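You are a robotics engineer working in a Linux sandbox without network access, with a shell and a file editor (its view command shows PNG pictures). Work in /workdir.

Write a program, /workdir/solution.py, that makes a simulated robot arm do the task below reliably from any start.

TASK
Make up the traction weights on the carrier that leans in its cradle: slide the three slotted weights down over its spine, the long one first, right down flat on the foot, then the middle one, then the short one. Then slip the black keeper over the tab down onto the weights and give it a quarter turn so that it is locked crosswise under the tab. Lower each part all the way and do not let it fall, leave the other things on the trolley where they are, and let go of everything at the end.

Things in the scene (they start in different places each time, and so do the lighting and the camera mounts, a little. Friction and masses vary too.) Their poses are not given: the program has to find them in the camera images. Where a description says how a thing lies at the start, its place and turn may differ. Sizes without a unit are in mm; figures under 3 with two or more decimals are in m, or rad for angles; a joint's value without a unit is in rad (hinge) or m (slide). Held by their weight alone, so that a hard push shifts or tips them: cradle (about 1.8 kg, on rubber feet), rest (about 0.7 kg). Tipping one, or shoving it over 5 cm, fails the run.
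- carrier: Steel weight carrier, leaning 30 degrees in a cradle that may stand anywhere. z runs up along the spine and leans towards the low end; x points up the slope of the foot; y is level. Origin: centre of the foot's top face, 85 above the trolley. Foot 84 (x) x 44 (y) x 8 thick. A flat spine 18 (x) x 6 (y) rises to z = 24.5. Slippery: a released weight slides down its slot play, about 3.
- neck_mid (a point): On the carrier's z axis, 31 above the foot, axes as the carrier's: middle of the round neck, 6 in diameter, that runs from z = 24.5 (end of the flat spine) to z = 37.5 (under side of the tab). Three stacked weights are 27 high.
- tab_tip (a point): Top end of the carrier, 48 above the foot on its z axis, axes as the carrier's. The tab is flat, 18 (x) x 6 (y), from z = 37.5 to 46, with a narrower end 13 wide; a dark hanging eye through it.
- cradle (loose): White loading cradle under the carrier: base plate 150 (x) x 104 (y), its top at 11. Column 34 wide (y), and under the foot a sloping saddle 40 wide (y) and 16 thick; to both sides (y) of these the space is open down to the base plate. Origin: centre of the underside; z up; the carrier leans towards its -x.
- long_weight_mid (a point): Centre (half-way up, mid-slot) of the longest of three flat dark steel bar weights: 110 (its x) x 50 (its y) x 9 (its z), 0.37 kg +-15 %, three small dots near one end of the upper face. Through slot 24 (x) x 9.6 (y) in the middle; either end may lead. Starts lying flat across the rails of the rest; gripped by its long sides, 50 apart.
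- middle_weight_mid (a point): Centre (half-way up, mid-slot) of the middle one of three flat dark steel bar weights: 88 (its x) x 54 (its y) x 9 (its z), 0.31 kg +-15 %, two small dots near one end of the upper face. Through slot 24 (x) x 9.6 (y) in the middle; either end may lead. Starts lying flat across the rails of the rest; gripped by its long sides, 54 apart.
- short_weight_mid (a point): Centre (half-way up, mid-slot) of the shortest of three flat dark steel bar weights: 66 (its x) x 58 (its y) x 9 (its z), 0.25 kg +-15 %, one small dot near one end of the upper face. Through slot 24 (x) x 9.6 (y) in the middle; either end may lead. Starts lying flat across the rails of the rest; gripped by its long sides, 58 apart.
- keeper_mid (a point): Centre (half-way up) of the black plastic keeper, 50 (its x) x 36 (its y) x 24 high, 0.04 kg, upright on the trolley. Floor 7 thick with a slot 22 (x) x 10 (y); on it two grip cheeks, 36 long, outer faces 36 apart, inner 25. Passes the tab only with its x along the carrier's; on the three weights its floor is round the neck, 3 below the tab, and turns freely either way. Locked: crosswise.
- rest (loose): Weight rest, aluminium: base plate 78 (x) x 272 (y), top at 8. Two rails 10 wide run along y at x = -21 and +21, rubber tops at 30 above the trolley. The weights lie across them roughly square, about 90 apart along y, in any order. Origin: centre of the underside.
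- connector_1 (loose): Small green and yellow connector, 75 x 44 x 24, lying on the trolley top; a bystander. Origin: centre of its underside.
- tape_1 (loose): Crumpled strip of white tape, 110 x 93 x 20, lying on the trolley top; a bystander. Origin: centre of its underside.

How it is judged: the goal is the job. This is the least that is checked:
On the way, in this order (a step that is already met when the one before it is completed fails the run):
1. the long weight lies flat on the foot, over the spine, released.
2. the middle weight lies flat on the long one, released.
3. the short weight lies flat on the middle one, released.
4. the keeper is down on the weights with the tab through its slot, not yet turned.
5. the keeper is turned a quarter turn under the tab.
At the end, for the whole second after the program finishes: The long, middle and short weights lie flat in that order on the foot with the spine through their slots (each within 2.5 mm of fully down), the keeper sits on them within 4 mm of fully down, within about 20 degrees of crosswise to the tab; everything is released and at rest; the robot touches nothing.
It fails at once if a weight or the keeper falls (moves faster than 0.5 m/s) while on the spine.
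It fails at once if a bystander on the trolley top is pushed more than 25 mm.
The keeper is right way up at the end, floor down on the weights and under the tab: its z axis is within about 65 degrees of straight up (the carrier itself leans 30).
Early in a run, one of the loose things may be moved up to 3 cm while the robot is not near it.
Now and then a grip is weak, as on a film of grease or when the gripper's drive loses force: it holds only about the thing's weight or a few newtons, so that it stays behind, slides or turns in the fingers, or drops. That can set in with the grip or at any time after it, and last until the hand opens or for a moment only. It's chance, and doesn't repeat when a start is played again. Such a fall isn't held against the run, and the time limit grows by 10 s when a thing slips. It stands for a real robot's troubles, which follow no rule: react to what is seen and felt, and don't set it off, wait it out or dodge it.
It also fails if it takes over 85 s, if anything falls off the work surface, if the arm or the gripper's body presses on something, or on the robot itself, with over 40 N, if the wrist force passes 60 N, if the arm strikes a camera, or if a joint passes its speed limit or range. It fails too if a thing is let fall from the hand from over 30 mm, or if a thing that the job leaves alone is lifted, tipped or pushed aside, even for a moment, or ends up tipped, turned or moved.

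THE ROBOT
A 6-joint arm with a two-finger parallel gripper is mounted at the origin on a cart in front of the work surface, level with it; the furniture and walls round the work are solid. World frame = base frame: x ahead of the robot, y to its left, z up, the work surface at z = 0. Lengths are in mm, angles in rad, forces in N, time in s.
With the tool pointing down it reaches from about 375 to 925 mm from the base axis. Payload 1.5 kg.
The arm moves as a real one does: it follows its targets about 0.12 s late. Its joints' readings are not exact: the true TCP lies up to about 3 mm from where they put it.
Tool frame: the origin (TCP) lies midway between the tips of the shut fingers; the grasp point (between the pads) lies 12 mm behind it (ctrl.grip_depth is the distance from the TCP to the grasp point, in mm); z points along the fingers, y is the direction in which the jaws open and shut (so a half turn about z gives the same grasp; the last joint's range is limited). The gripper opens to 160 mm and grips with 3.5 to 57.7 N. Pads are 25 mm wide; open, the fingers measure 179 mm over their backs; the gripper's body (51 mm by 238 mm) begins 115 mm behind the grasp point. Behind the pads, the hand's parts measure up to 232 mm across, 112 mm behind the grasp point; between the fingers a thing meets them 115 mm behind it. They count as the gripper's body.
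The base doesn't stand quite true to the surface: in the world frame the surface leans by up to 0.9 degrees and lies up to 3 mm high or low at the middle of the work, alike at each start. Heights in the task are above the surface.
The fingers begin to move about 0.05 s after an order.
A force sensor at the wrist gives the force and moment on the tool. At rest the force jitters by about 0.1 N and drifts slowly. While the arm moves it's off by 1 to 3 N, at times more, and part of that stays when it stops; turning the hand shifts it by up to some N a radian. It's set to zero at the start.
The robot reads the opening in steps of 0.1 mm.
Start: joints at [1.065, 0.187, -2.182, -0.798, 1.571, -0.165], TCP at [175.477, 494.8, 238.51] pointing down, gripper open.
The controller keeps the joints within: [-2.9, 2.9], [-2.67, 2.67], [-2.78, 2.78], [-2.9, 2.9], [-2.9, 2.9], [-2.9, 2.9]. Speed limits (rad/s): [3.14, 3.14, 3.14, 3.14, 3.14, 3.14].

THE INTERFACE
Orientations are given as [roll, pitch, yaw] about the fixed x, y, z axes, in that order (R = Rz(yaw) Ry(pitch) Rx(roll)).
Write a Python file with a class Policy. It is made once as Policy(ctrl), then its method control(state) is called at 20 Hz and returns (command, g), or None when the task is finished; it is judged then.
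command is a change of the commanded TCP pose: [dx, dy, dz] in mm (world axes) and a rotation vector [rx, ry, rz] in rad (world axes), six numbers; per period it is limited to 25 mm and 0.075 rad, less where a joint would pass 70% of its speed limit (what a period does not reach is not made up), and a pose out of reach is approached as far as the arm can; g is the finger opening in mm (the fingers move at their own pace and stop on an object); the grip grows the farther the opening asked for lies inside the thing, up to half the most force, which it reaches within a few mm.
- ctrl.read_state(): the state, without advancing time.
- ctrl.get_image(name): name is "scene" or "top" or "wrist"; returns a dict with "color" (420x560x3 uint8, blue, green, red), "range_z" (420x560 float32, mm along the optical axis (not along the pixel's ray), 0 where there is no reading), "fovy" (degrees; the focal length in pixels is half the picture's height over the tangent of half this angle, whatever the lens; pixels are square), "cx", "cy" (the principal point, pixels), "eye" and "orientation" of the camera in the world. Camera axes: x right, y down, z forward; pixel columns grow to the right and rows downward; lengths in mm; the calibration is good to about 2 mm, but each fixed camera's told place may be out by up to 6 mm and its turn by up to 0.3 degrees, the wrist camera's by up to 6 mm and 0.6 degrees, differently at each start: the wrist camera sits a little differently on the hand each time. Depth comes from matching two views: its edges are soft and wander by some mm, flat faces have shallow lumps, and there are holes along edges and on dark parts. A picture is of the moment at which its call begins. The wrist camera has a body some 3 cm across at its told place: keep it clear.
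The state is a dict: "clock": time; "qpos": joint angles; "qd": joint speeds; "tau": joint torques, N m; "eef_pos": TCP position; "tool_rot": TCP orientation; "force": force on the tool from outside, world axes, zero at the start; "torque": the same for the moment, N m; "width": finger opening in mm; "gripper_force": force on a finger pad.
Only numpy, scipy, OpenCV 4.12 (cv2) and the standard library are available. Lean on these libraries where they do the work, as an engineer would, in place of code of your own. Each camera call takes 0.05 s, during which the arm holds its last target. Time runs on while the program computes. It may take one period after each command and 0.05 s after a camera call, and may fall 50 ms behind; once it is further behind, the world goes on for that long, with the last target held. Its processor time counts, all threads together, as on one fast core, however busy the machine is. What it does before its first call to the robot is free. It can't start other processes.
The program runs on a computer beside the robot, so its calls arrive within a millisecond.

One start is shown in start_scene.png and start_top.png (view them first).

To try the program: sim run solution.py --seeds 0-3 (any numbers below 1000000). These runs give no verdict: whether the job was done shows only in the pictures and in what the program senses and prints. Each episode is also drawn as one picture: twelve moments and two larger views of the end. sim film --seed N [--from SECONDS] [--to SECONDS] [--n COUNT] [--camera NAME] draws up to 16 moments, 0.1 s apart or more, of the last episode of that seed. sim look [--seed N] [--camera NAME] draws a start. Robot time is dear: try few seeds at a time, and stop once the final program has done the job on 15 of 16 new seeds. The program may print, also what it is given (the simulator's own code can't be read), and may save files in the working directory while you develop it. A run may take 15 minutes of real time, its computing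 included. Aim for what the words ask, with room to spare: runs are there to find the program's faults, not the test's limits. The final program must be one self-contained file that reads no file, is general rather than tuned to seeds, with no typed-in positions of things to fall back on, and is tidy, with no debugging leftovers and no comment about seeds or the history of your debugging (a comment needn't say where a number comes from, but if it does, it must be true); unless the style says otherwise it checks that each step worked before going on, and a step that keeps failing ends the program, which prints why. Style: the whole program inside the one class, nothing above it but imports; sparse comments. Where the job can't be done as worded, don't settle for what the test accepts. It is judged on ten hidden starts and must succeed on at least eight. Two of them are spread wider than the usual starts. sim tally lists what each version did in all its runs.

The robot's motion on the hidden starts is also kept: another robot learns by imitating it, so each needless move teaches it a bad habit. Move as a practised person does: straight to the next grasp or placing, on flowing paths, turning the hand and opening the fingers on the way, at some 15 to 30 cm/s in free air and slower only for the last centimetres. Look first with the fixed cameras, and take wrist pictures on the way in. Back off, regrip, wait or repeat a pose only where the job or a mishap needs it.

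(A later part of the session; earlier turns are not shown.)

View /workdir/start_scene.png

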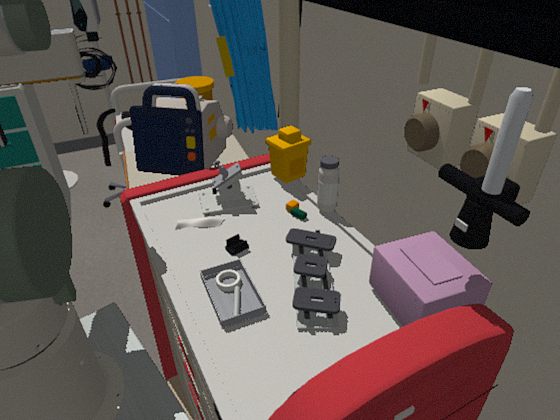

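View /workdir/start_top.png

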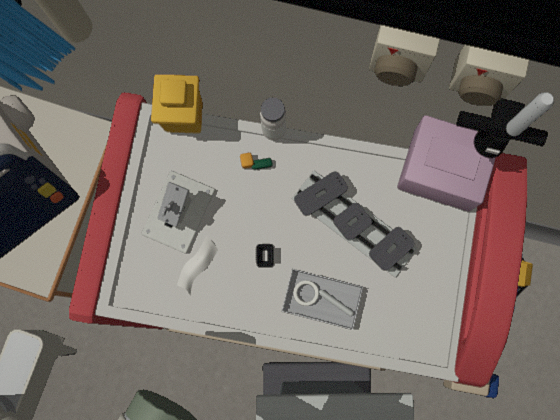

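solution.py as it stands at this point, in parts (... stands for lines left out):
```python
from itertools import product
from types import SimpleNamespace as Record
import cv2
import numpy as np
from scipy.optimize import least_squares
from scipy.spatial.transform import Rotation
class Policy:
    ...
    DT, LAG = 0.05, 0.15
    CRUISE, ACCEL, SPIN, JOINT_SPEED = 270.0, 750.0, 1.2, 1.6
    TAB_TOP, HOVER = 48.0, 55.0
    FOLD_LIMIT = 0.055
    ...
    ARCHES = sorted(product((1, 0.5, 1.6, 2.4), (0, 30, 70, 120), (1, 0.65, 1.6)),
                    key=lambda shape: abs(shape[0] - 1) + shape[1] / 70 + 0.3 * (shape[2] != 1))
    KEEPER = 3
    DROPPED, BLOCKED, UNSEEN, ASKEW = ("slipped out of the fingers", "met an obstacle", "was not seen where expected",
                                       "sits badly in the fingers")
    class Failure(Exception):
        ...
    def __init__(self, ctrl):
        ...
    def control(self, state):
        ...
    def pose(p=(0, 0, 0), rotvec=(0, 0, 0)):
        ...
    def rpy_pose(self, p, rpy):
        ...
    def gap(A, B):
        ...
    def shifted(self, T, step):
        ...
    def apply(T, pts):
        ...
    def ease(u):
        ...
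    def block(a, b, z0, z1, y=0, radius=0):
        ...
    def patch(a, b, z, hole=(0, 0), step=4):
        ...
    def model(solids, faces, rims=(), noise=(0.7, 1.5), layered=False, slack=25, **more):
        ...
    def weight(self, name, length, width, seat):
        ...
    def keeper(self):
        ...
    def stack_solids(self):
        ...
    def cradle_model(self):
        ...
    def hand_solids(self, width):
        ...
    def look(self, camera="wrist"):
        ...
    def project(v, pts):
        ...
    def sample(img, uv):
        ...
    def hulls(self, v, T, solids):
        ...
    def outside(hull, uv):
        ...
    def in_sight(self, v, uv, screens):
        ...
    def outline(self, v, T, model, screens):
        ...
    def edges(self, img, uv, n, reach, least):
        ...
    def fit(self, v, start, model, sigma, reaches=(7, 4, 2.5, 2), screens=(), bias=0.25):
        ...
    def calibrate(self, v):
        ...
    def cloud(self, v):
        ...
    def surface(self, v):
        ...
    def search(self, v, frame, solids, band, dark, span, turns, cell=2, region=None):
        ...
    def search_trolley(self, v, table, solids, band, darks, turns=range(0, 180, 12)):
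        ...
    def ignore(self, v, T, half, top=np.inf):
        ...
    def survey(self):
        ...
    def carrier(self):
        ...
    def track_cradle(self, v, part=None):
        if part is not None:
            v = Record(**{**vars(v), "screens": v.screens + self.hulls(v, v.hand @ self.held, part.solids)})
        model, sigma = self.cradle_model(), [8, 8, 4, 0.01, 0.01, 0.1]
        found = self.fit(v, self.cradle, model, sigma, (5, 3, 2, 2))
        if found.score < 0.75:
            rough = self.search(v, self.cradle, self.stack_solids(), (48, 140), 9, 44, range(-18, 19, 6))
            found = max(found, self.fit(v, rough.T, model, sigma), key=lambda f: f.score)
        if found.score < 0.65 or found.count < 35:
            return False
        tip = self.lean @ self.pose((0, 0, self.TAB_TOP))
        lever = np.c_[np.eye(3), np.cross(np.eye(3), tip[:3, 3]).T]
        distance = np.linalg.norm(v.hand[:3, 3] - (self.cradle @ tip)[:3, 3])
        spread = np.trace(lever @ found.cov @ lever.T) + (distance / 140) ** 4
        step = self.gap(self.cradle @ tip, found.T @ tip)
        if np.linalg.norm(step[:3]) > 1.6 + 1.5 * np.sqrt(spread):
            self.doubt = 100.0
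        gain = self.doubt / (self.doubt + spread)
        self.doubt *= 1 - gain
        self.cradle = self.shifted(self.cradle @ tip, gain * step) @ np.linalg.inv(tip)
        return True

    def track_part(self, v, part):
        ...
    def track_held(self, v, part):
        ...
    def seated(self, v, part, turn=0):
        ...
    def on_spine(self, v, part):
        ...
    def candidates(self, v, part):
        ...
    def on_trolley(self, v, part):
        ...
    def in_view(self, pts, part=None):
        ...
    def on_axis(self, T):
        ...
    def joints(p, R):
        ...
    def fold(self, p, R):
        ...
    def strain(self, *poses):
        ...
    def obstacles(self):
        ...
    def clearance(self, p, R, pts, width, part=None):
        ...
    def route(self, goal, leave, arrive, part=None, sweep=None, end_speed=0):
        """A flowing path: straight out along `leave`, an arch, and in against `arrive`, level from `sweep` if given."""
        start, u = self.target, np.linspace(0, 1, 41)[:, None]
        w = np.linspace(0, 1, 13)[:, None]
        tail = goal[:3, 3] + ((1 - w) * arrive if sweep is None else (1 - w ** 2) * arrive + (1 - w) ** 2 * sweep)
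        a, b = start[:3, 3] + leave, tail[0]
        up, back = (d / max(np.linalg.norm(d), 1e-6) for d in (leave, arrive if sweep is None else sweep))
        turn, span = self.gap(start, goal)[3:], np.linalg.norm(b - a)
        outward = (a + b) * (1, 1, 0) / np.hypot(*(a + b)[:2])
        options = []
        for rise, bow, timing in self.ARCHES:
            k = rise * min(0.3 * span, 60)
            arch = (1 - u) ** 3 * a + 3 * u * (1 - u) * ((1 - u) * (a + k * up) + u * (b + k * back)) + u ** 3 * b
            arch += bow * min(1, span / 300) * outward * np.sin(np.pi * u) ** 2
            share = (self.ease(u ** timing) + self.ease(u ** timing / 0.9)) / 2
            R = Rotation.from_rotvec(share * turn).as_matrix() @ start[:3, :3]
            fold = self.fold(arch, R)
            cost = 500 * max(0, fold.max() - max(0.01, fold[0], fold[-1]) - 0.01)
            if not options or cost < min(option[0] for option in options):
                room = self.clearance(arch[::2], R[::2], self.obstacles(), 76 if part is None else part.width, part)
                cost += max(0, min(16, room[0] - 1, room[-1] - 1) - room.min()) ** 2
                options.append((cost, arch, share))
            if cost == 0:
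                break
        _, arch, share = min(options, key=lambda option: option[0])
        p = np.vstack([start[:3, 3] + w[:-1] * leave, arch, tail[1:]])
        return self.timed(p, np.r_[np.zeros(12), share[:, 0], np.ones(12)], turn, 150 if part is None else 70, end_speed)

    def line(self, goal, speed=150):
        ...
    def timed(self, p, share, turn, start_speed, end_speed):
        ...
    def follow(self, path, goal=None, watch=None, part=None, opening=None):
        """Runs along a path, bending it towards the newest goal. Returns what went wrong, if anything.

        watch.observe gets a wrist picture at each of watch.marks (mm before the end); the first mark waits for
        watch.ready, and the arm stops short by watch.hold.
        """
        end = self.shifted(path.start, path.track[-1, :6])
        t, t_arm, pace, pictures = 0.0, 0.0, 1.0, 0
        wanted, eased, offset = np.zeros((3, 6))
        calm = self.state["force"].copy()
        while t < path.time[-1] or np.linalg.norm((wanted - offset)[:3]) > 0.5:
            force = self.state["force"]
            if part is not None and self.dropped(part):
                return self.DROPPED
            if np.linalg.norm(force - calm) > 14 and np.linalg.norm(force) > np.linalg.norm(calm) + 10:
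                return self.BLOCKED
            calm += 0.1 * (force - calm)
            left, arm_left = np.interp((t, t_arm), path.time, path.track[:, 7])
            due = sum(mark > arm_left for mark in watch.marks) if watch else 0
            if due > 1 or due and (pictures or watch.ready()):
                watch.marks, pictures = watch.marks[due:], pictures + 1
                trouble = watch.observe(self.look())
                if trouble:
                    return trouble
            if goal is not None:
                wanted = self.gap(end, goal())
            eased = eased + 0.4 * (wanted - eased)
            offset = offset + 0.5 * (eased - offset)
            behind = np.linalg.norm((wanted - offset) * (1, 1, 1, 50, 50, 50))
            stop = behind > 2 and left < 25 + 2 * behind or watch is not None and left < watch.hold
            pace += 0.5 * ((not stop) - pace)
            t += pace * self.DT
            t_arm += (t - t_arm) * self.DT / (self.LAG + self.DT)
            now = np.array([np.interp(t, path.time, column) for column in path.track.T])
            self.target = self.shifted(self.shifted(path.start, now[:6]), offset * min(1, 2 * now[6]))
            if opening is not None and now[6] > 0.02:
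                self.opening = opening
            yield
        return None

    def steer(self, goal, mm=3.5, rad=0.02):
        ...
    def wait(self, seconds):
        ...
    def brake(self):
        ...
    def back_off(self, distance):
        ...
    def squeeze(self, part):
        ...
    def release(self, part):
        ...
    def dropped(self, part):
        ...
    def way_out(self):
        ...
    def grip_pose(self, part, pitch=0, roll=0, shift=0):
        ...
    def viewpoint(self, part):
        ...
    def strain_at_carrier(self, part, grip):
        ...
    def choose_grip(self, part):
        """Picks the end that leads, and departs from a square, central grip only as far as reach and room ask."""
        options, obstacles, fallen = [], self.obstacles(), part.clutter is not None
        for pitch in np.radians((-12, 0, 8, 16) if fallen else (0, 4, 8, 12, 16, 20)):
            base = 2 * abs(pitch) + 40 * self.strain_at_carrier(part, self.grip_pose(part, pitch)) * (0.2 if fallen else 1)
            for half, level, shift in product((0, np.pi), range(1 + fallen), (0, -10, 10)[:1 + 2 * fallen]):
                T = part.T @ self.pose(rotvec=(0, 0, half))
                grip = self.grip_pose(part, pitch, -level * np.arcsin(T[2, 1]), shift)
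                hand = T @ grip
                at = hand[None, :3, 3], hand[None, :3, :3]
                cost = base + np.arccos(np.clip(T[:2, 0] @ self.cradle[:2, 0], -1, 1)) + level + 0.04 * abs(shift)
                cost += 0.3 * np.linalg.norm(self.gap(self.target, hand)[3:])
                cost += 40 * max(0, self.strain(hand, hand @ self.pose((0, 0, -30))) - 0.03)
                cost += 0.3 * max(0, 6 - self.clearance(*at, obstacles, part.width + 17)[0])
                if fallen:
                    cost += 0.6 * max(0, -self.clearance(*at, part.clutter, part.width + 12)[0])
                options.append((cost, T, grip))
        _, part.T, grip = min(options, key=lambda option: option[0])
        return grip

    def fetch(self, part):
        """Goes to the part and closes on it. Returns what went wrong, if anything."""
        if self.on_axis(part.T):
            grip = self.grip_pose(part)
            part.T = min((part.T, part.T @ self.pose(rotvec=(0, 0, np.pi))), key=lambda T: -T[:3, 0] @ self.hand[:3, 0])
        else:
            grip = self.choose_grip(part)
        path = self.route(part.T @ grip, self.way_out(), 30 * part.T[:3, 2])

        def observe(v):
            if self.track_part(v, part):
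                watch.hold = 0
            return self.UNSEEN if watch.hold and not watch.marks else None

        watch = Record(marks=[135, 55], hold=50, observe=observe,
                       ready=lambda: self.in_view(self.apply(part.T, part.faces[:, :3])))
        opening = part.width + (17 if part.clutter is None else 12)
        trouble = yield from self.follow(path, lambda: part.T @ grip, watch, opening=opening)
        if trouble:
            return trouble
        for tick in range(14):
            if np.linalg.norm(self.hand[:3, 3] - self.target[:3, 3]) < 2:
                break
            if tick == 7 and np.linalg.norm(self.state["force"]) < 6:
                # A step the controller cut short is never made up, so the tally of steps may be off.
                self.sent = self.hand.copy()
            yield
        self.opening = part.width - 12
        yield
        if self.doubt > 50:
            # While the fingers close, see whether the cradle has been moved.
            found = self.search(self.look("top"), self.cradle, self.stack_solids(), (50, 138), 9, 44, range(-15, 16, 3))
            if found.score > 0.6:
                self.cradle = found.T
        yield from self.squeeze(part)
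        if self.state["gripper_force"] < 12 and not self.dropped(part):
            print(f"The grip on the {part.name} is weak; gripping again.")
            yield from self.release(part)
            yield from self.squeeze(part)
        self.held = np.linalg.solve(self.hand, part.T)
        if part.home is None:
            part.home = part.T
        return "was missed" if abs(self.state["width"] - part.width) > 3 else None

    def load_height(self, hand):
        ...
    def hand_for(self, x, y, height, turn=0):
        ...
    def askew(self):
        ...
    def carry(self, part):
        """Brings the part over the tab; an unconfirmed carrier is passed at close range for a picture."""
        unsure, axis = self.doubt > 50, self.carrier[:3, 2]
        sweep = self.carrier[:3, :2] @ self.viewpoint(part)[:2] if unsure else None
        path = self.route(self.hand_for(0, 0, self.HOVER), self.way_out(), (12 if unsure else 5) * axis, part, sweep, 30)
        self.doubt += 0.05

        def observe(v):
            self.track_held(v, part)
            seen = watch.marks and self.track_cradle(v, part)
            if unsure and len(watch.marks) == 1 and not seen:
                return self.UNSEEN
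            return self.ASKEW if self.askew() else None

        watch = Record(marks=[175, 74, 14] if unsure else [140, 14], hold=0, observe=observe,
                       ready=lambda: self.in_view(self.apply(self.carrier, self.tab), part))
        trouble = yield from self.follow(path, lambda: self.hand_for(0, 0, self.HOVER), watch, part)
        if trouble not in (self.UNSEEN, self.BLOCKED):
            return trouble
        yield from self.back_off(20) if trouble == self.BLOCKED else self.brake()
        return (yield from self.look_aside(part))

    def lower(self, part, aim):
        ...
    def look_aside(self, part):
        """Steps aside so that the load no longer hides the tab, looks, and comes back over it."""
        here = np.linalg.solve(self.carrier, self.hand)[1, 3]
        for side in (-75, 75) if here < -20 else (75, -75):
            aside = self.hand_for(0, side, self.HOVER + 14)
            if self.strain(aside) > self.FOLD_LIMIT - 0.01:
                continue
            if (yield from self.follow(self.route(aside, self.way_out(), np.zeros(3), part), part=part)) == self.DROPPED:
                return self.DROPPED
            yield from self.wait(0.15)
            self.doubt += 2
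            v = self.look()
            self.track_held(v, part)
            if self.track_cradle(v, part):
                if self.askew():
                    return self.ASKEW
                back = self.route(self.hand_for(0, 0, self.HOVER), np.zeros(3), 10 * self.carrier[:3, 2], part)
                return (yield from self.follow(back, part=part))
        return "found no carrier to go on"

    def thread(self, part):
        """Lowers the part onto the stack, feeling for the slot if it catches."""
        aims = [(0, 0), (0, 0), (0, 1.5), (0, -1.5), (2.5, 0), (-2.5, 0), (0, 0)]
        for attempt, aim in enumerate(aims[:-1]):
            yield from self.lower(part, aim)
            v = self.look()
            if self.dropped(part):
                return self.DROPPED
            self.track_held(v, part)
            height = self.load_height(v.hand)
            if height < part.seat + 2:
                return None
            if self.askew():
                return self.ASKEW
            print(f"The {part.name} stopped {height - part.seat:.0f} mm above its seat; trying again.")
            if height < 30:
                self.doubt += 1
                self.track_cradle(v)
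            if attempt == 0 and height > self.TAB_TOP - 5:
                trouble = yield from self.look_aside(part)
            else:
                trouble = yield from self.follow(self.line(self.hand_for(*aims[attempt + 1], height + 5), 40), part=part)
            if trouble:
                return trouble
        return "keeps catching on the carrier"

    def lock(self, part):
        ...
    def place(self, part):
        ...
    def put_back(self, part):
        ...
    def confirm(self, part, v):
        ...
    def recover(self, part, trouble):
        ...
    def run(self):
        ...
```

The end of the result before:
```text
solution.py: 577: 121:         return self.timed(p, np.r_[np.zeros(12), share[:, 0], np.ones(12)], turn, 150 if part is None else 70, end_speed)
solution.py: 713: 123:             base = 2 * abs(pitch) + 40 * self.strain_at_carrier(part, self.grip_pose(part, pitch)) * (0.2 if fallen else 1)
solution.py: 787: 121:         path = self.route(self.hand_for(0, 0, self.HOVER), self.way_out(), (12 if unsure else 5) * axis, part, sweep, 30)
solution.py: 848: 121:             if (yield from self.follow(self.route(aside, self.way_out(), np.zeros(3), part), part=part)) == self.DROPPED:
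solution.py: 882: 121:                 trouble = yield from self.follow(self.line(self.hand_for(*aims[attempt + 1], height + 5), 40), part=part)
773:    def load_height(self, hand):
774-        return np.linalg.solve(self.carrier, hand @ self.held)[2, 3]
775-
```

```bash
cd /workdir && python3 - <<'E'
s=open('solution.py').read()
def rep(a,b):
    global s
    assert s.count(a)==1,(s.count(a),a)
    s=s.replace(a,b)
rep('''        return self.timed(p, np.r_[np.zeros(12), share[:, 0], np.ones(12)], turn, 150 if part is None else 70, end_speed)
''','''        share = np.r_[np.zeros(12), share[:, 0], np.ones(12)]
        return self.timed(p, share, turn, 150 if part is None else 70, end_speed)
''')
rep('''base = 2 * abs(pitch) + 40 * self.strain_at_carrier(part, self.grip_pose(part, pitch)) * (0.2 if fallen else 1)''','''base = 2 * abs(pitch) + (8 if fallen else 40) * self.strain_at_carrier(part, self.grip_pose(part, pitch))''')
rep('''        unsure, axis = self.doubt > 50, self.carrier[:3, 2]
''','''        unsure = self.doubt > 50
        arrive = (12 if unsure else 5) * self.carrier[:3, 2]
''')
rep('''self.way_out(), (12 if unsure else 5) * axis, part, sweep, 30)''','''self.way_out(), arrive, part, sweep, 30)''')
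rep('''            if (yield from self.follow(self.route(aside, self.way_out(), np.zeros(3), part), part=part)) == self.DROPPED:
''','''            path = self.route(aside, self.way_out(), np.zeros(3), part)
            if (yield from self.follow(path, part=part)) == self.DROPPED:
''')
rep('''                trouble = yield from self.follow(self.line(self.hand_for(*aims[attempt + 1], height + 5), 40), part=part)
''','''                lift = self.line(self.hand_for(*aims[attempt + 1], height + 5), 40)
                trouble = yield from self.follow(lift, part=part)
''')
rep('''        if trouble:
            self.target = self.hand.copy()
            return
        yield from self.wait(0.1)
''','''        if trouble:
            yield from self.back_off(1) if trouble == self.BLOCKED else self.brake()
            return
        yield from self.wait(0.1)
''')
open('solution.py','w').write(s)
E
python3 mkdev.py && rm -f d/im_*.pkl && sim run dev.py --seeds 20,22,3,5
```

```text
seed 20: ran (31.33 s, 0.13 s of it while the program computed)
  peaks (forces smoothed over 0.04 s; joint_speed as a share of its limit): {'wrist_N': 14.14, 'joint_speed': 0.49}
  printed:
    log 323075
    qmin [-2.7  -2.39] q6 -1.06 0.54 cradle [459. 205.  -4.] | p20 h-0.5/F1 e[0.30.1] p16 h-0.5/F3 e[-0.3-0.1] p16 h-0.5/F3 e[-0.2-0.1] p8 h-2.6/F2 e[-0.-0.]
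seed 22: ran (31.72 s, 0.17 s of it while the program computed)
  peaks (forces smoothed over 0.04 s; joint_speed as a share of its limit): {'wrist_N': 11.53, 'joint_speed': 0.5}
  printed:
    log 319136
    qmin [-2.69 -2.55] q6 -1.4 0.36 cradle [535. 186.   1.] | p0 h-0.4/F2 e[-0.1-0.5] p0 h-0.1/F3 e[0.1 -0.3] p0 h-0.2/F2 e[0.1 -0.3] p0 h0.2/F3 e[-0. 0.]
seed 3: ran (34.41 s, 0.16 s of it while the program computed)
  peaks (forces smoothed over 0.04 s; joint_speed as a share of its limit): {'wrist_N': 10.66, 'joint_speed': 0.48}
  printed:
    log 317956
    qmin [-2.69 -2.47] q6 -1.2 0.84 cradle [484. 190.  -2.] | p16 was not@5.3 h0.6/F2 e[0.5 -1.2] p12 h-0.3/F2 e[-0.6-0.2] p12 h-0.3/F1 e[0.5 -0.1] p8 WEAK@26.3 h0.4/F3 e[-0. 0.]
seed 5: ran (30.69 s, 0.19 s of it while the program computed)
  peaks (forces smoothed over 0.04 s; joint_speed as a share of its limit): {'wrist_N': 10.82, 'joint_speed': 0.51}
  printed:
    log 293079
    qmin [-2.68 -2.18] q6 -0.97 0.47 cradle [482. 141. -14.] | p20 h-0.4/F4 e[-0.1 0.2] p16 h-0.2/F2 e[0.  -0.2] p16 h-0.4/F3 e[0.1 -0.3] p12 h0.2/F3 e[0. -0.]
seed 3 drawn, picture: /workdir/pics/film_61_3.png
seed 5 drawn, picture: /workdir/pics/film_61_5.png
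seed 20 drawn, picture: /workdir/pics/film_61_20.png
seed 22 drawn, picture: /workdir/pics/film_61_22.png
4 run
```

```bash
cd /workdir && head -30 d/r_317956.txt; echo; tail -22 d/r_323075.txt
```

View /workdir/pics/film_61_20.png

```text
  0.00 survey ['0.99/177', '0.99/177', '0.99/177', '0.99/177', '0.99/177', '0.99/177', '0.99/177', '0.99/177'] [491.96 204.01  -1.23   0.27   0.78  -3.  ]
  0.00 grip long weight [585.35  44.13  26.66  -0.48   0.68 -57.  ] pitch 16.0
  0.00 follow [491.96 204.01] T 3.1 L 673.33 w 160.01 gf 0.0
  0.00 cpu 0.24
  2.61 part True ['0.68/118', '0.99/182'] im 2 [583.15  52.81  26.78   0.04   0.75 -58.19] hand [-71.  -6.  79.]
  3.01 part True ['0.99/164'] im 3 [582.97  52.96  27.01  -0.49   0.54 -58.22] hand [-4. -2. 41.]
  3.51   -> None
  3.71 follow [490.07 206.12] T 1.98 L 291.41 w 49.49 gf 28.86
  4.96 held None ['1.00/112'] im 5 [  2.92  -0.14  -3.73   0.04 -15.54   0.31] on carrier [  19.41 -104.09   48.3    -2.61    4.32   -9.61]
  4.96 cradle False ['0.30/45', '0.39/54'] im 5 meas [-3.16 -6.32  4.22 -0.99  0.19 -2.42] est [467.77 205.43 125.68   0.35 -29.23  -0.17] doubt 100.05 hand [  18. -103.   53.]
  5.31 held None ['0.98/113'] im 6 [  2.92   0.22  -3.74   0.24 -15.46  -0.05] on carrier [ -2.14 -51.71  67.31   0.2    0.25  -0.54]
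  5.31 cradle False ['0.28/43', '0.16/29'] im 6 meas [ 5.14 -3.89 -1.2  -1.4   0.02 -3.09] est [467.77 205.43 125.68   0.35 -29.23  -0.17] doubt 100.05 hand [ -4. -52.  72.]
  5.31   -> was not seen where expected
  5.51 follow [490.07 206.12] T 0.72 L 58.21 w 49.49 gf 28.82
  6.26   -> None
  6.41 held None ['0.99/111'] im 7 [  2.89  -0.01  -3.75   0.04 -15.48   0.32] on carrier [  0.04 -75.05  68.95  -0.1   -0.02   0.33]
  6.41 cradle False ['0.24/43', '0.46/72'] im 7 meas [  5.76 -15.26  -0.67  -1.17   0.33  -1.68] est [467.77 205.43 125.68   0.35 -29.23  -0.17] doubt 102.05 hand [ -2. -75.  73.]
  6.41 follow [490.07 206.12] T 1.12 L 150.23 w 49.49 gf 28.82
  7.61   -> None
  7.76 held None ['0.99/111'] im 8 [  2.94  -0.05  -3.75  -0.1  -15.49   0.24] on carrier [-0.03 74.46 68.95 -0.18 -0.   -0.09]
  7.76 cradle True ['0.33/68', '0.90/225'] im 8 meas [ -4.91 -15.66   3.47  -0.75   0.06  -2.26] est [461.8  189.8  126.23   0.86 -29.13  -2.76] doubt 0.17 hand [-1. 90. 71.]
  7.76 follow [483.94 190.57] T 0.96 L 107.47 w 49.49 gf 28.82
  8.81   -> None
 10.91 lower 0.57 F [ 2.05  1.15 14.26]
 10.91 held None ['0.91/96'] im 9 [  2.83  -0.08  -3.7   -0.17 -15.18   0.36] on carrier [ 0.4   0.13  0.64 -0.02  0.18  0.08]
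 11.11 seated True ['0.93/137'] im 10 [-3.24  0.41  0.58 -0.55 -0.11  0.1 ]
 11.11 cradle True ['0.86/119'] im 10 meas [ 0.62 -1.3   0.79  0.18  0.21  0.23] est [461.89 188.62 127.1    0.92 -28.95  -2.53] doubt 0.13 hand [0. 1. 5.]
 11.11 grip middle weight [461.45 -79.82  27.65  -0.44   0.7  -54.01] pitch 12.0
 11.11 follow [483.62 189.61] T 2.12 L 388.83 w 61.7 gf 0.0
 12.56 part True ['1.00/142'] im 11 [460.55 -71.2   27.32  -0.07   0.93 -52.94] hand [-52.  29.  89.]

 18.18 follow [458.78 204.82] T 1.71 L 306.09 w 57.4 gf 28.86
 19.83 held None ['0.97/110'] im 18 [  3.08   0.12  -4.25  -0.16 -16.51  -0.21] on carrier [-0.41  0.75 64.23 -0.03 -0.39 -0.27]
 19.98   -> None
 21.78 lower 17.5 F [ 2.64  2.2  16.46]
 21.78 held None ['0.74/78', '0.64/67', '0.63/66', '0.70/73', '0.68/71', '0.82/85'] im 19 [  2.94   0.07  -3.93  -0.32 -16.99  -0.09] on carrier [ 0.19  0.15 17.85 -0.09 -0.6   0.1 ]
 21.98 seated True ['0.73/99'] im 20 [-3.58  0.37 17.79 -0.67  0.09  0.24]
 21.98 cradle True ['0.80/103'] im 20 meas [-0.21 -0.1   0.03  0.24 -0.03  0.17] est [436.38 205.1  127.34   0.88 -29.2   -4.84] doubt 0.1 hand [-0.  0. 23.]
 21.98 grip keeper [386.96 317.01   0.79   0.37   0.91   3.  ] pitch 8.0
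 21.98 follow [458.68 205.1 ] T 1.76 L 296.68 w 69.72 gf 0.0
 23.08 part True ['1.00/76'] im 21 [387.09 324.38   2.08   1.61   0.79   1.88] hand [ -2. -28. 128.]
 23.43 part True ['0.98/114'] im 22 [387.03 323.74   2.04   1.19   0.65   2.  ] hand [-3. -4. 55.]
 23.93   -> None
 24.13 follow [458.68 205.1 ] T 1.41 L 221.62 w 35.82 gf 28.84
 24.83 held None ['0.96/82'] im 23 [  2.85   0.07 -13.85   0.44  -8.93  -0.41] on carrier [-56.19  82.71  43.53   2.73  18.8    4.29]
 24.83 cradle True ['0.84/139'] im 23 meas [-0.    0.49 -0.78 -0.18  0.03  0.  ] est [436.51 205.25 127.12   0.82 -29.19  -4.84] doubt 0.1 hand [-52.  82.  57.]
 25.53 held None ['0.96/82'] im 24 [  2.92   0.09 -13.89  -0.03  -8.9   -0.89] on carrier [ 0.49  1.99 63.62 -0.39  0.05 -0.49]
 25.68   -> None
 27.28 lower 24.44 F [1.51 0.49 2.76]
 27.28 held None ['0.99/66'] im 25 [  2.25   0.39 -11.25   0.83  -9.58  -1.02] on carrier [ 0.24  0.36 27.15  0.85 -0.77 -0.14]
 29.38 seated True ['0.98/105'] im 26 [-1.65  0.41 27.05  1.3  -0.57 90.86]
 29.38 follow [458.78 205.12] T 0.59 L 40.0 w 48.02 gf 0.0
 30.03   -> None
```

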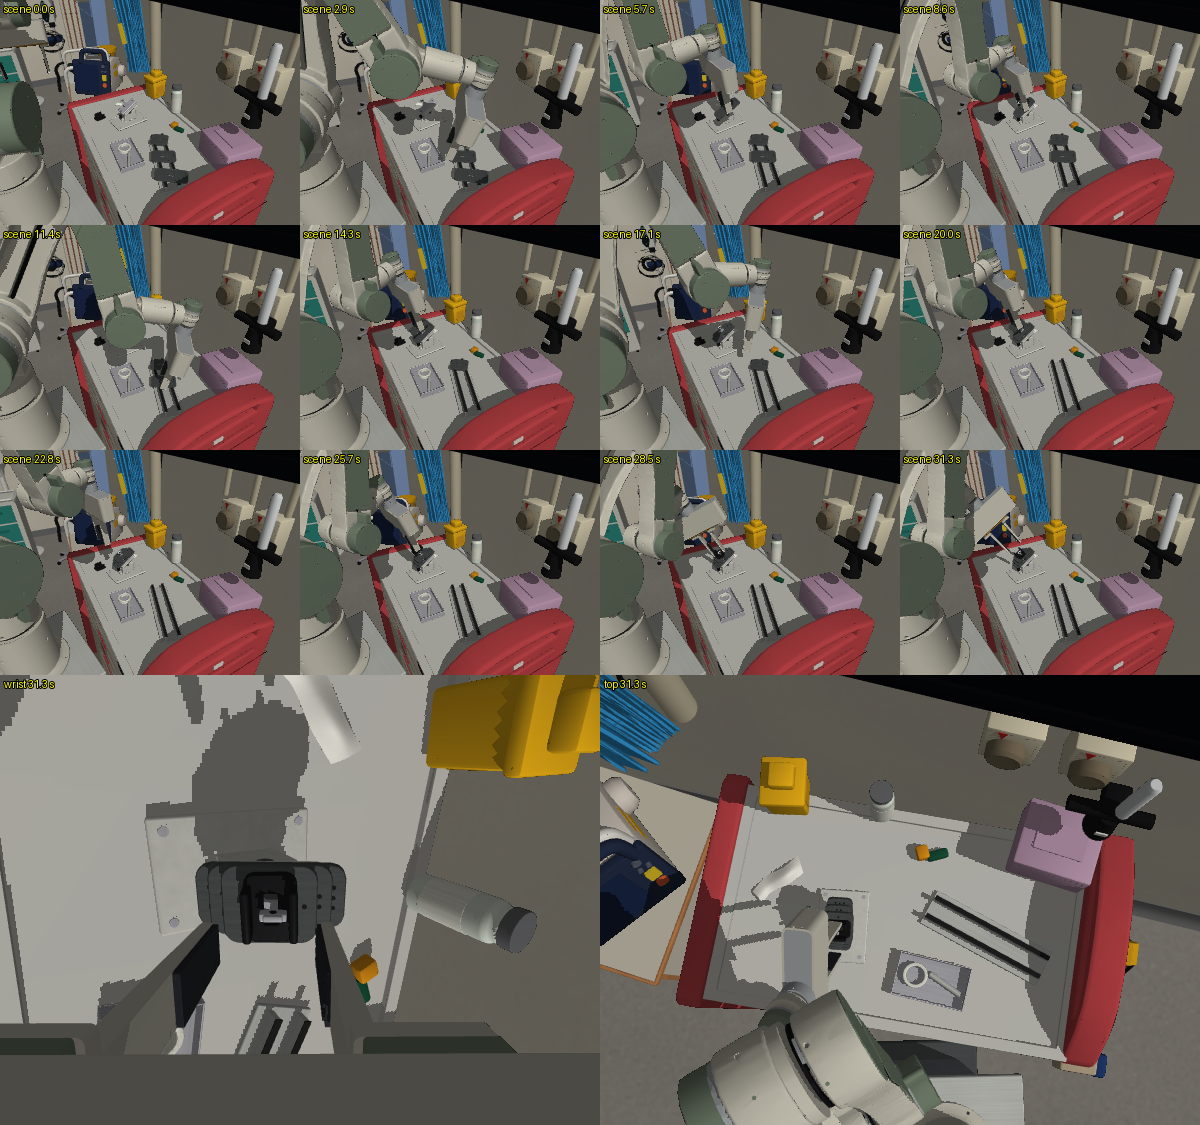

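```bash
cd /workdir && cat lib.py vi.py; python3 vi.py 317956 5,6,7,8
```

View /workdir/d/a.png

```text
import pickle,cv2,numpy as np
from scipy.spatial.transform import Rotation as Rot
def cam(im):
    f=210/np.tan(np.radians(im['fovy'])/2)
    return f,Rot.from_euler('xyz',im['orientation']).as_matrix(),np.array(im['eye'])
def cloud(im):
    f,R,e=cam(im); v,u=np.mgrid[:420,:560]; z=im['range_z']
    P=np.stack([(u-im['cx'])/f*z,(v-im['cy'])/f*z,z],-1)@R.T+e
    return P,z>0
def hmap(im,lo=-10,hi=130):
    P,ok=cloud(im)
    c=cv2.applyColorMap(np.clip((P[...,2]-lo)/(hi-lo)*255,0,255).astype(np.uint8),cv2.COLORMAP_TURBO); c[~ok]=0
    return c
def up(a,k,i=cv2.INTER_NEAREST): return cv2.resize(a,None,fx=k,fy=k,interpolation=i)

def load(k):
    d={'log':[],'ims':[]};f=open(f'd/r_{k}.stream','rb')
    while True:
        try: a,b=pickle.load(f)
        except Exception: return d
        d['ims' if a=='im' else 'log'].append(pickle.load(open(b,'rb')) if isinstance(b,str) else b)
from lib import *
import sys
from per import mosaic
d=load(sys.argv[1]);o=[]
full=len(sys.argv)>3
for i in map(int,sys.argv[2].split(',')):
    w=d['ims'][i][2];s=np.s_[:,:] if full else np.s_[130:380,110:340]
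    z=cv2.applyColorMap(np.clip((w['range_z']-170)/(200)*255,0,255).astype(np.uint8),cv2.COLORMAP_TURBO)
    c=cv2.convertScaleAbs(w['color'],alpha=1.2)
    o.append(c if full else up(np.vstack([c[s],z[s]]),2,cv2.INTER_CUBIC))
cv2.imwrite('d/a.png',mosaic(o,1680 if full else 1840))
```

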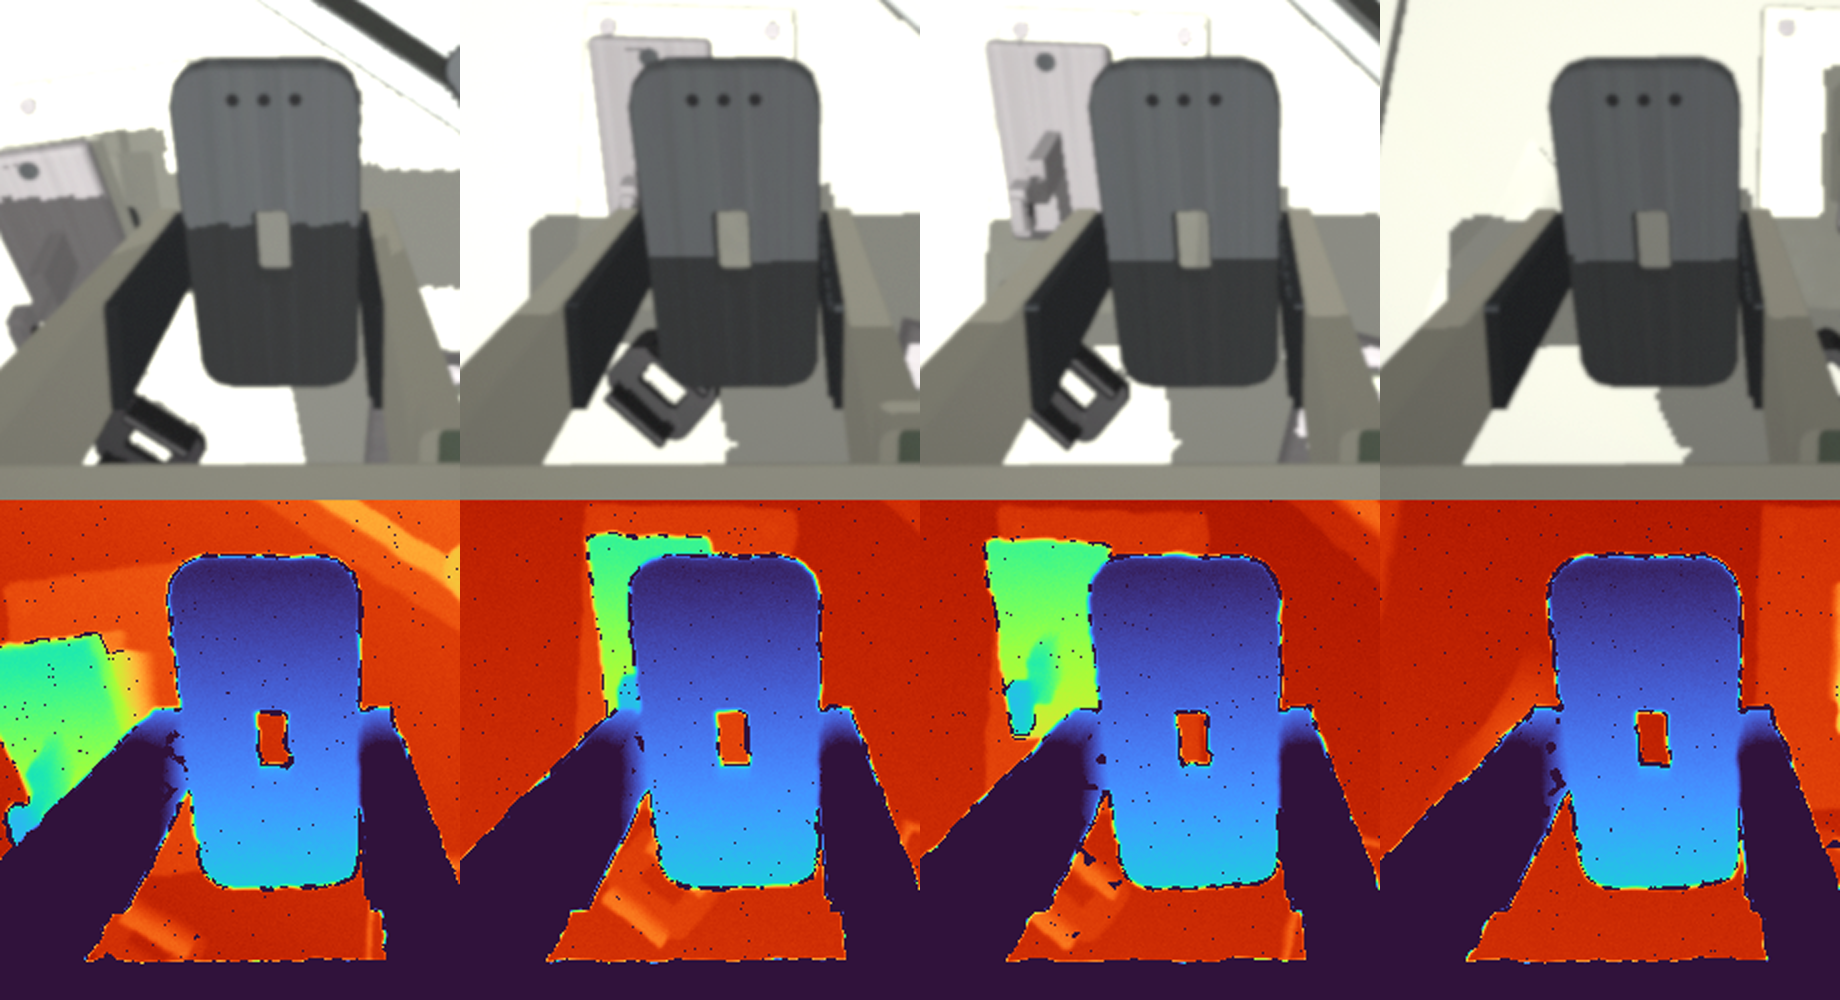

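```bash
cd /workdir && cat > t9.py <<'E'
from lib import *
import solution,sys,time
from types import SimpleNamespace as Record
np.set_printoptions(suppress=True,precision=2,linewidth=190)
class C:
    def __init__(s,d): s.d=d;s.i=0
    def read_state(s): return s.d['ims'][s.i][1]
    def get_image(s,n): return s.d['ims'][s.i][2]
def mk(k):
    d=load(k);c=C(d);P=solution.Policy(c)
    P.state=d['log'][0][0];P.hand=P.rpy_pose(P.state['eef_pos'],P.state['tool_rot'])
    P.calibrate(P.look());c.i=1;P.survey();return d,c,P
def fmt(T): return np.r_[T[:3,3],np.degrees(Rot.from_matrix(T[:3,:3]).as_euler('xyz'))]
if __name__=='__main__':
    d,c,P=mk('317956');part=P.parts[0]
    P.held=P.flip@P.rpy_pose((2.9,0,-3.75),(0,np.radians(-15.5),0))
    print(fmt(P.cradle))
    for i in (5,6,7,8):
        c.i=i;v=P.look();v.screens+=P.hulls(v,v.hand@P.held,part.solids)
        r=P.search(v,P.cradle,P.stack_solids(),(48,140),9,44,range(-18,19,6));print(i,r.score,fmt(r.T))
        for re in ((7,4,2.5,2),(12,8,5,3,2),(16,10,6,3,2)):
            f=P.fit(v,r.T,P.cradle_model(),[8,8,4,.01,.01,.1],re);print('   ',re,round(f.score,2),f.count,fmt(f.T))
        q=P.apply(np.linalg.inv(P.cradle),v.points);m=(q[:,2]>48)&(q[:,2]<140)&(abs(q[:,:2])<90).all(1);print('   ext',np.percentile(q[m],[1,99],axis=0).ravel())
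E
python3 t9.py
```

```text
[491.96 204.01  -1.23   0.27   0.78  -3.  ]
5 0.5092568 [487.76 200.23  -1.2    0.27   0.78  -3.  ]
    (7, 4, 2.5, 2) 0.38 52 [484.77 199.38   0.75   0.67   0.94  -2.46]
    (12, 8, 5, 3, 2) 0.82 98 [484.2  189.09   0.63   0.72   0.97  -2.  ]
    (16, 10, 6, 3, 2) 0.82 98 [484.19 189.08   0.64   0.72   0.98  -1.99]
   ext [-27.01 -36.42  51.38  34.81  21.53 129.24]
6 0.550821 [499.85 201.6   -1.35   0.27   0.78  -3.  ]
    (7, 4, 2.5, 2) 0.18 31 [495.12 201.61   0.15   0.6    0.8   -3.44]
    (12, 8, 5, 3, 2) 0.6 93 [494.04 189.56   0.51   0.22   1.07  -2.17]
    (16, 10, 6, 3, 2) 0.76 104 [483.32 189.55   0.11   0.74   0.88  -2.24]
   ext [-25.84 -34.07  54.54  41.3   15.85 129.9 ]
7 0.528341 [495.54 195.82  -1.32   0.27   0.78  -3.  ]
    (7, 4, 2.5, 2) 0.48 75 [494.5  189.59   0.87   0.08   1.17  -1.92]
    (12, 8, 5, 3, 2) 0.89 131 [483.63 189.64   0.21   0.76   0.78  -2.28]
    (16, 10, 6, 3, 2) 0.89 131 [483.63 189.64   0.21   0.77   0.79  -2.27]
   ext [-37.33 -33.45  59.32  38.17  14.44 130.03]
8 0.67072135 [483.14 188.46  -1.2    0.27   0.78  -3.  ]
    (7, 4, 2.5, 2) 0.9 227 [483.92 190.55  -0.67   0.75   0.86  -2.34]
    (12, 8, 5, 3, 2) 0.9 227 [483.94 190.55  -0.67   0.76   0.86  -2.32]
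    (16, 10, 6, 3, 2) 0.9 227 [483.93 190.55  -0.67   0.76   0.87  -2.32]
   ext [-43.4  -42.6   50.5   40.02   6.68 128.28]
```

```bash
cd /workdir && cat > t10.py <<'E'
from t9 import *
import re
rng=np.random.default_rng(0)
for k in ['317956','323075','319136','293079']:
    d,c,P=mk(k);part=P.parts[0];L=open(f'd/r_{k}.txt').read().split('\n')
    num=lambda s:np.array(s.split(),float)
    seat=next(n for n,l in enumerate(L) if 'seated' in l)
    e=num(re.search(r'est \[(.*?)\]',L[seat+1]).group(1));tip=P.lean@P.pose((0,0,48))
    truth=P.rpy_pose(e[:3],np.radians(e[3:]))@np.linalg.inv(tip)
    base=P.cradle.copy()
    for n,l in enumerate(L[:seat]):
        if ' cradle ' in l:
            i=int(re.search(r'im (\d+)',l).group(1));h=num(re.search(r'im \d+ \[(.*?)\]',L[n-1]).group(1))
            P.held=P.flip@P.rpy_pose(h[:3],np.radians(h[3:]));c.i=i;v=P.look();v.screens+=P.hulls(v,v.hand@P.held,part.solids)
            res={}
            for t in range(25):
                a=rng.uniform(0,7);r=rng.uniform(10,32);pr=base.copy();pr[:2,3]=truth[:2,3]+r*np.array([np.cos(a),np.sin(a)]);pr=pr@P.pose(rotvec=(0,0,rng.normal()*.05))
                m,sg=P.cradle_model(),[8,8,4,.01,.01,.1]
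                ro=P.search(v,pr,P.stack_solids(),(48,140),9,44,range(-18,19,6))
                F={'old':P.fit(v,ro.T,m,sg),'w16':P.fit(v,ro.T,m,sg,(16,10,6,3,2)),'w22':P.fit(v,ro.T,m,sg,(22,14,8,4,2.5,2))}
                F['best']=max(F.values(),key=lambda f:f.score);F['16+22']=max(F['w16'],F['w22'],key=lambda f:f.score)
                for nme,f in F.items():
                    ok=f.score>=.65 and f.count>=35;err=np.linalg.norm((f.T@tip-truth@tip)[:3,3])
                    res.setdefault(nme,[0,0]);res[nme][0]+=ok and err<3;res[nme][1]+=ok and err>=3
            print(k,i,l[l.index('hand'):],{a:tuple(map(int,b)) for a,b in res.items()})
E
python3 t10.py
```

```text
317956 5 hand [  18. -103.   53.] {'old': (12, 0), 'w16': (24, 0), 'w22': (25, 0), 'best': (25, 0), '16+22': (25, 0)}
317956 6 hand [ -4. -52.  72.] {'old': (0, 0), 'w16': (17, 0), 'w22': (25, 0), 'best': (25, 0), '16+22': (25, 0)}
317956 7 hand [ -2. -75.  73.] {'old': (0, 0), 'w16': (25, 0), 'w22': (25, 0), 'best': (25, 0), '16+22': (25, 0)}
317956 8 hand [-1. 90. 71.] {'old': (25, 0), 'w16': (25, 0), 'w22': (25, 0), 'best': (25, 0), '16+22': (25, 0)}
323075 5 hand [ -13. -159.   62.] {'old': (25, 0), 'w16': (25, 0), 'w22': (25, 0), 'best': (25, 0), '16+22': (25, 0)}
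323075 6 hand [ -8. -59.  71.] {'old': (17, 0), 'w16': (25, 0), 'w22': (25, 0), 'best': (25, 0), '16+22': (25, 0)}
319136 5 hand [ -17. -151.   64.] {'old': (25, 0), 'w16': (25, 0), 'w22': (25, 0), 'best': (25, 0), '16+22': (25, 0)}
319136 6 hand [ -1. -57.  65.] {'old': (2, 0), 'w16': (25, 0), 'w22': (25, 0), 'best': (25, 0), '16+22': (25, 0)}
293079 5 hand [  18. -102.   31.] {'old': (24, 0), 'w16': (25, 0), 'w22': (25, 0), 'best': (25, 0), '16+22': (25, 0)}
293079 6 hand [ -3. -56.  68.] {'old': (18, 0), 'w16': (25, 0), 'w22': (25, 0), 'best': (25, 0), '16+22': (25, 0)}
```

```bash
cd /workdir && sed -i 's|found = max(found, self.fit(v, rough.T, model, sigma), key=lambda f: f.score)|found = max(found, self.fit(v, rough.T, model, sigma, (22, 14, 8, 4, 2.5, 2)), key=lambda f: f.score)|' solution.py && grep -n "22, 14, 8" solution.py; cat > t11.py <<'E'
from t9 import *
import re
rng=np.random.default_rng(0)
for k in ['317956','323075','319136','293079']:
    d,c,P=mk(k);L=open(f'd/r_{k}.txt').read().split('\n')
    num=lambda s:np.array(s.split(),float)
    pi=-1
    for n,l in enumerate(L):
        if ' grip ' in l: pi+=1;part=P.parts[pi]
        if ' part True' in l:
            i=int(re.search(r'im (\d+)',l).group(1));h=num(re.search(r'im \d+ \[(.*?)\]',l).group(1))
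            truth=P.rpy_pose(h[:3],np.radians(h[3:]));c.i=i;v=P.look();good=bad=0
            for t in range(20):
                a=rng.uniform(0,7);r=rng.uniform(10,38);pr=truth.copy();pr[:2,3]+=r*np.array([np.cos(a),np.sin(a)]);pr[2,3]+=rng.normal()*1.5;pr=pr@P.pose(rotvec=(0,0,rng.normal()*.08))
                part.T=pr;ok=P.track_part(v,part);g=P.gap(part.T,truth);err=np.linalg.norm(g*(1,1,1,30,30,30))
                good+=ok and err<3;bad+=ok and err>=3
            print(k,part.name,i,l[l.index('hand'):],good,bad)
E
python3 t11.py
```

```text
402:            found = max(found, self.fit(v, rough.T, model, sigma, (22, 14, 8, 4, 2.5, 2)), key=lambda f: f.score)
317956 long weight 2 hand [-71.  -6.  79.] 20 0
317956 long weight 3 hand [-4. -2. 41.] 20 0
317956 middle weight 11 hand [-52.  29.  89.] 20 0
317956 middle weight 12 hand [-3.  1. 48.] 20 0
317956 short weight 17 hand [-62.   3.  93.] 20 0
317956 short weight 18 hand [-2. -2. 42.] 20 0
317956 keeper 22 hand [ 13. -29. 137.] 20 0
317956 keeper 23 hand [-0.  1. 55.] 20 0
323075 long weight 2 hand [-57.  20.  75.] 20 0
323075 long weight 3 hand [-5. -1. 45.] 20 0
323075 middle weight 10 hand [-43.  38.  85.] 20 0
323075 middle weight 11 hand [-3. -0. 45.] 17 0
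323075 short weight 16 hand [-57.  21.  92.] 20 0
323075 short weight 17 hand [-4.  0. 49.] 20 0
323075 keeper 21 hand [ -2. -28. 128.] 20 0
323075 keeper 22 hand [-3. -4. 55.] 20 0
319136 long weight 2 hand [-45.  48.  67.] 20 0
319136 long weight 3 hand [-2.  3. 40.] 20 0
319136 middle weight 10 hand [-25.  41.  90.] 20 0
319136 middle weight 11 hand [-0.  0. 42.] 20 0
319136 short weight 16 hand [-28.  57.  86.] 20 0
319136 short weight 17 hand [-2.  4. 47.] 20 0
319136 keeper 22 hand [ -8. -37. 107.] 20 0
319136 keeper 23 hand [-0. -4. 61.] 20 0
293079 long weight 2 hand [-68.  15.  92.] 20 0
293079 long weight 3 hand [-4. -1. 43.] 6 14
293079 middle weight 10 hand [-41.  45.  91.] 20 0
293079 middle weight 11 hand [-3.  3. 48.] 20 0
293079 short weight 16 hand [-47.  49.  85.] 20 0
293079 short weight 17 hand [-5.  4. 48.] 20 0
293079 keeper 22 hand [-49. -37. 119.] 20 0
293079 keeper 23 hand [-2. -0. 57.] 20 0
```

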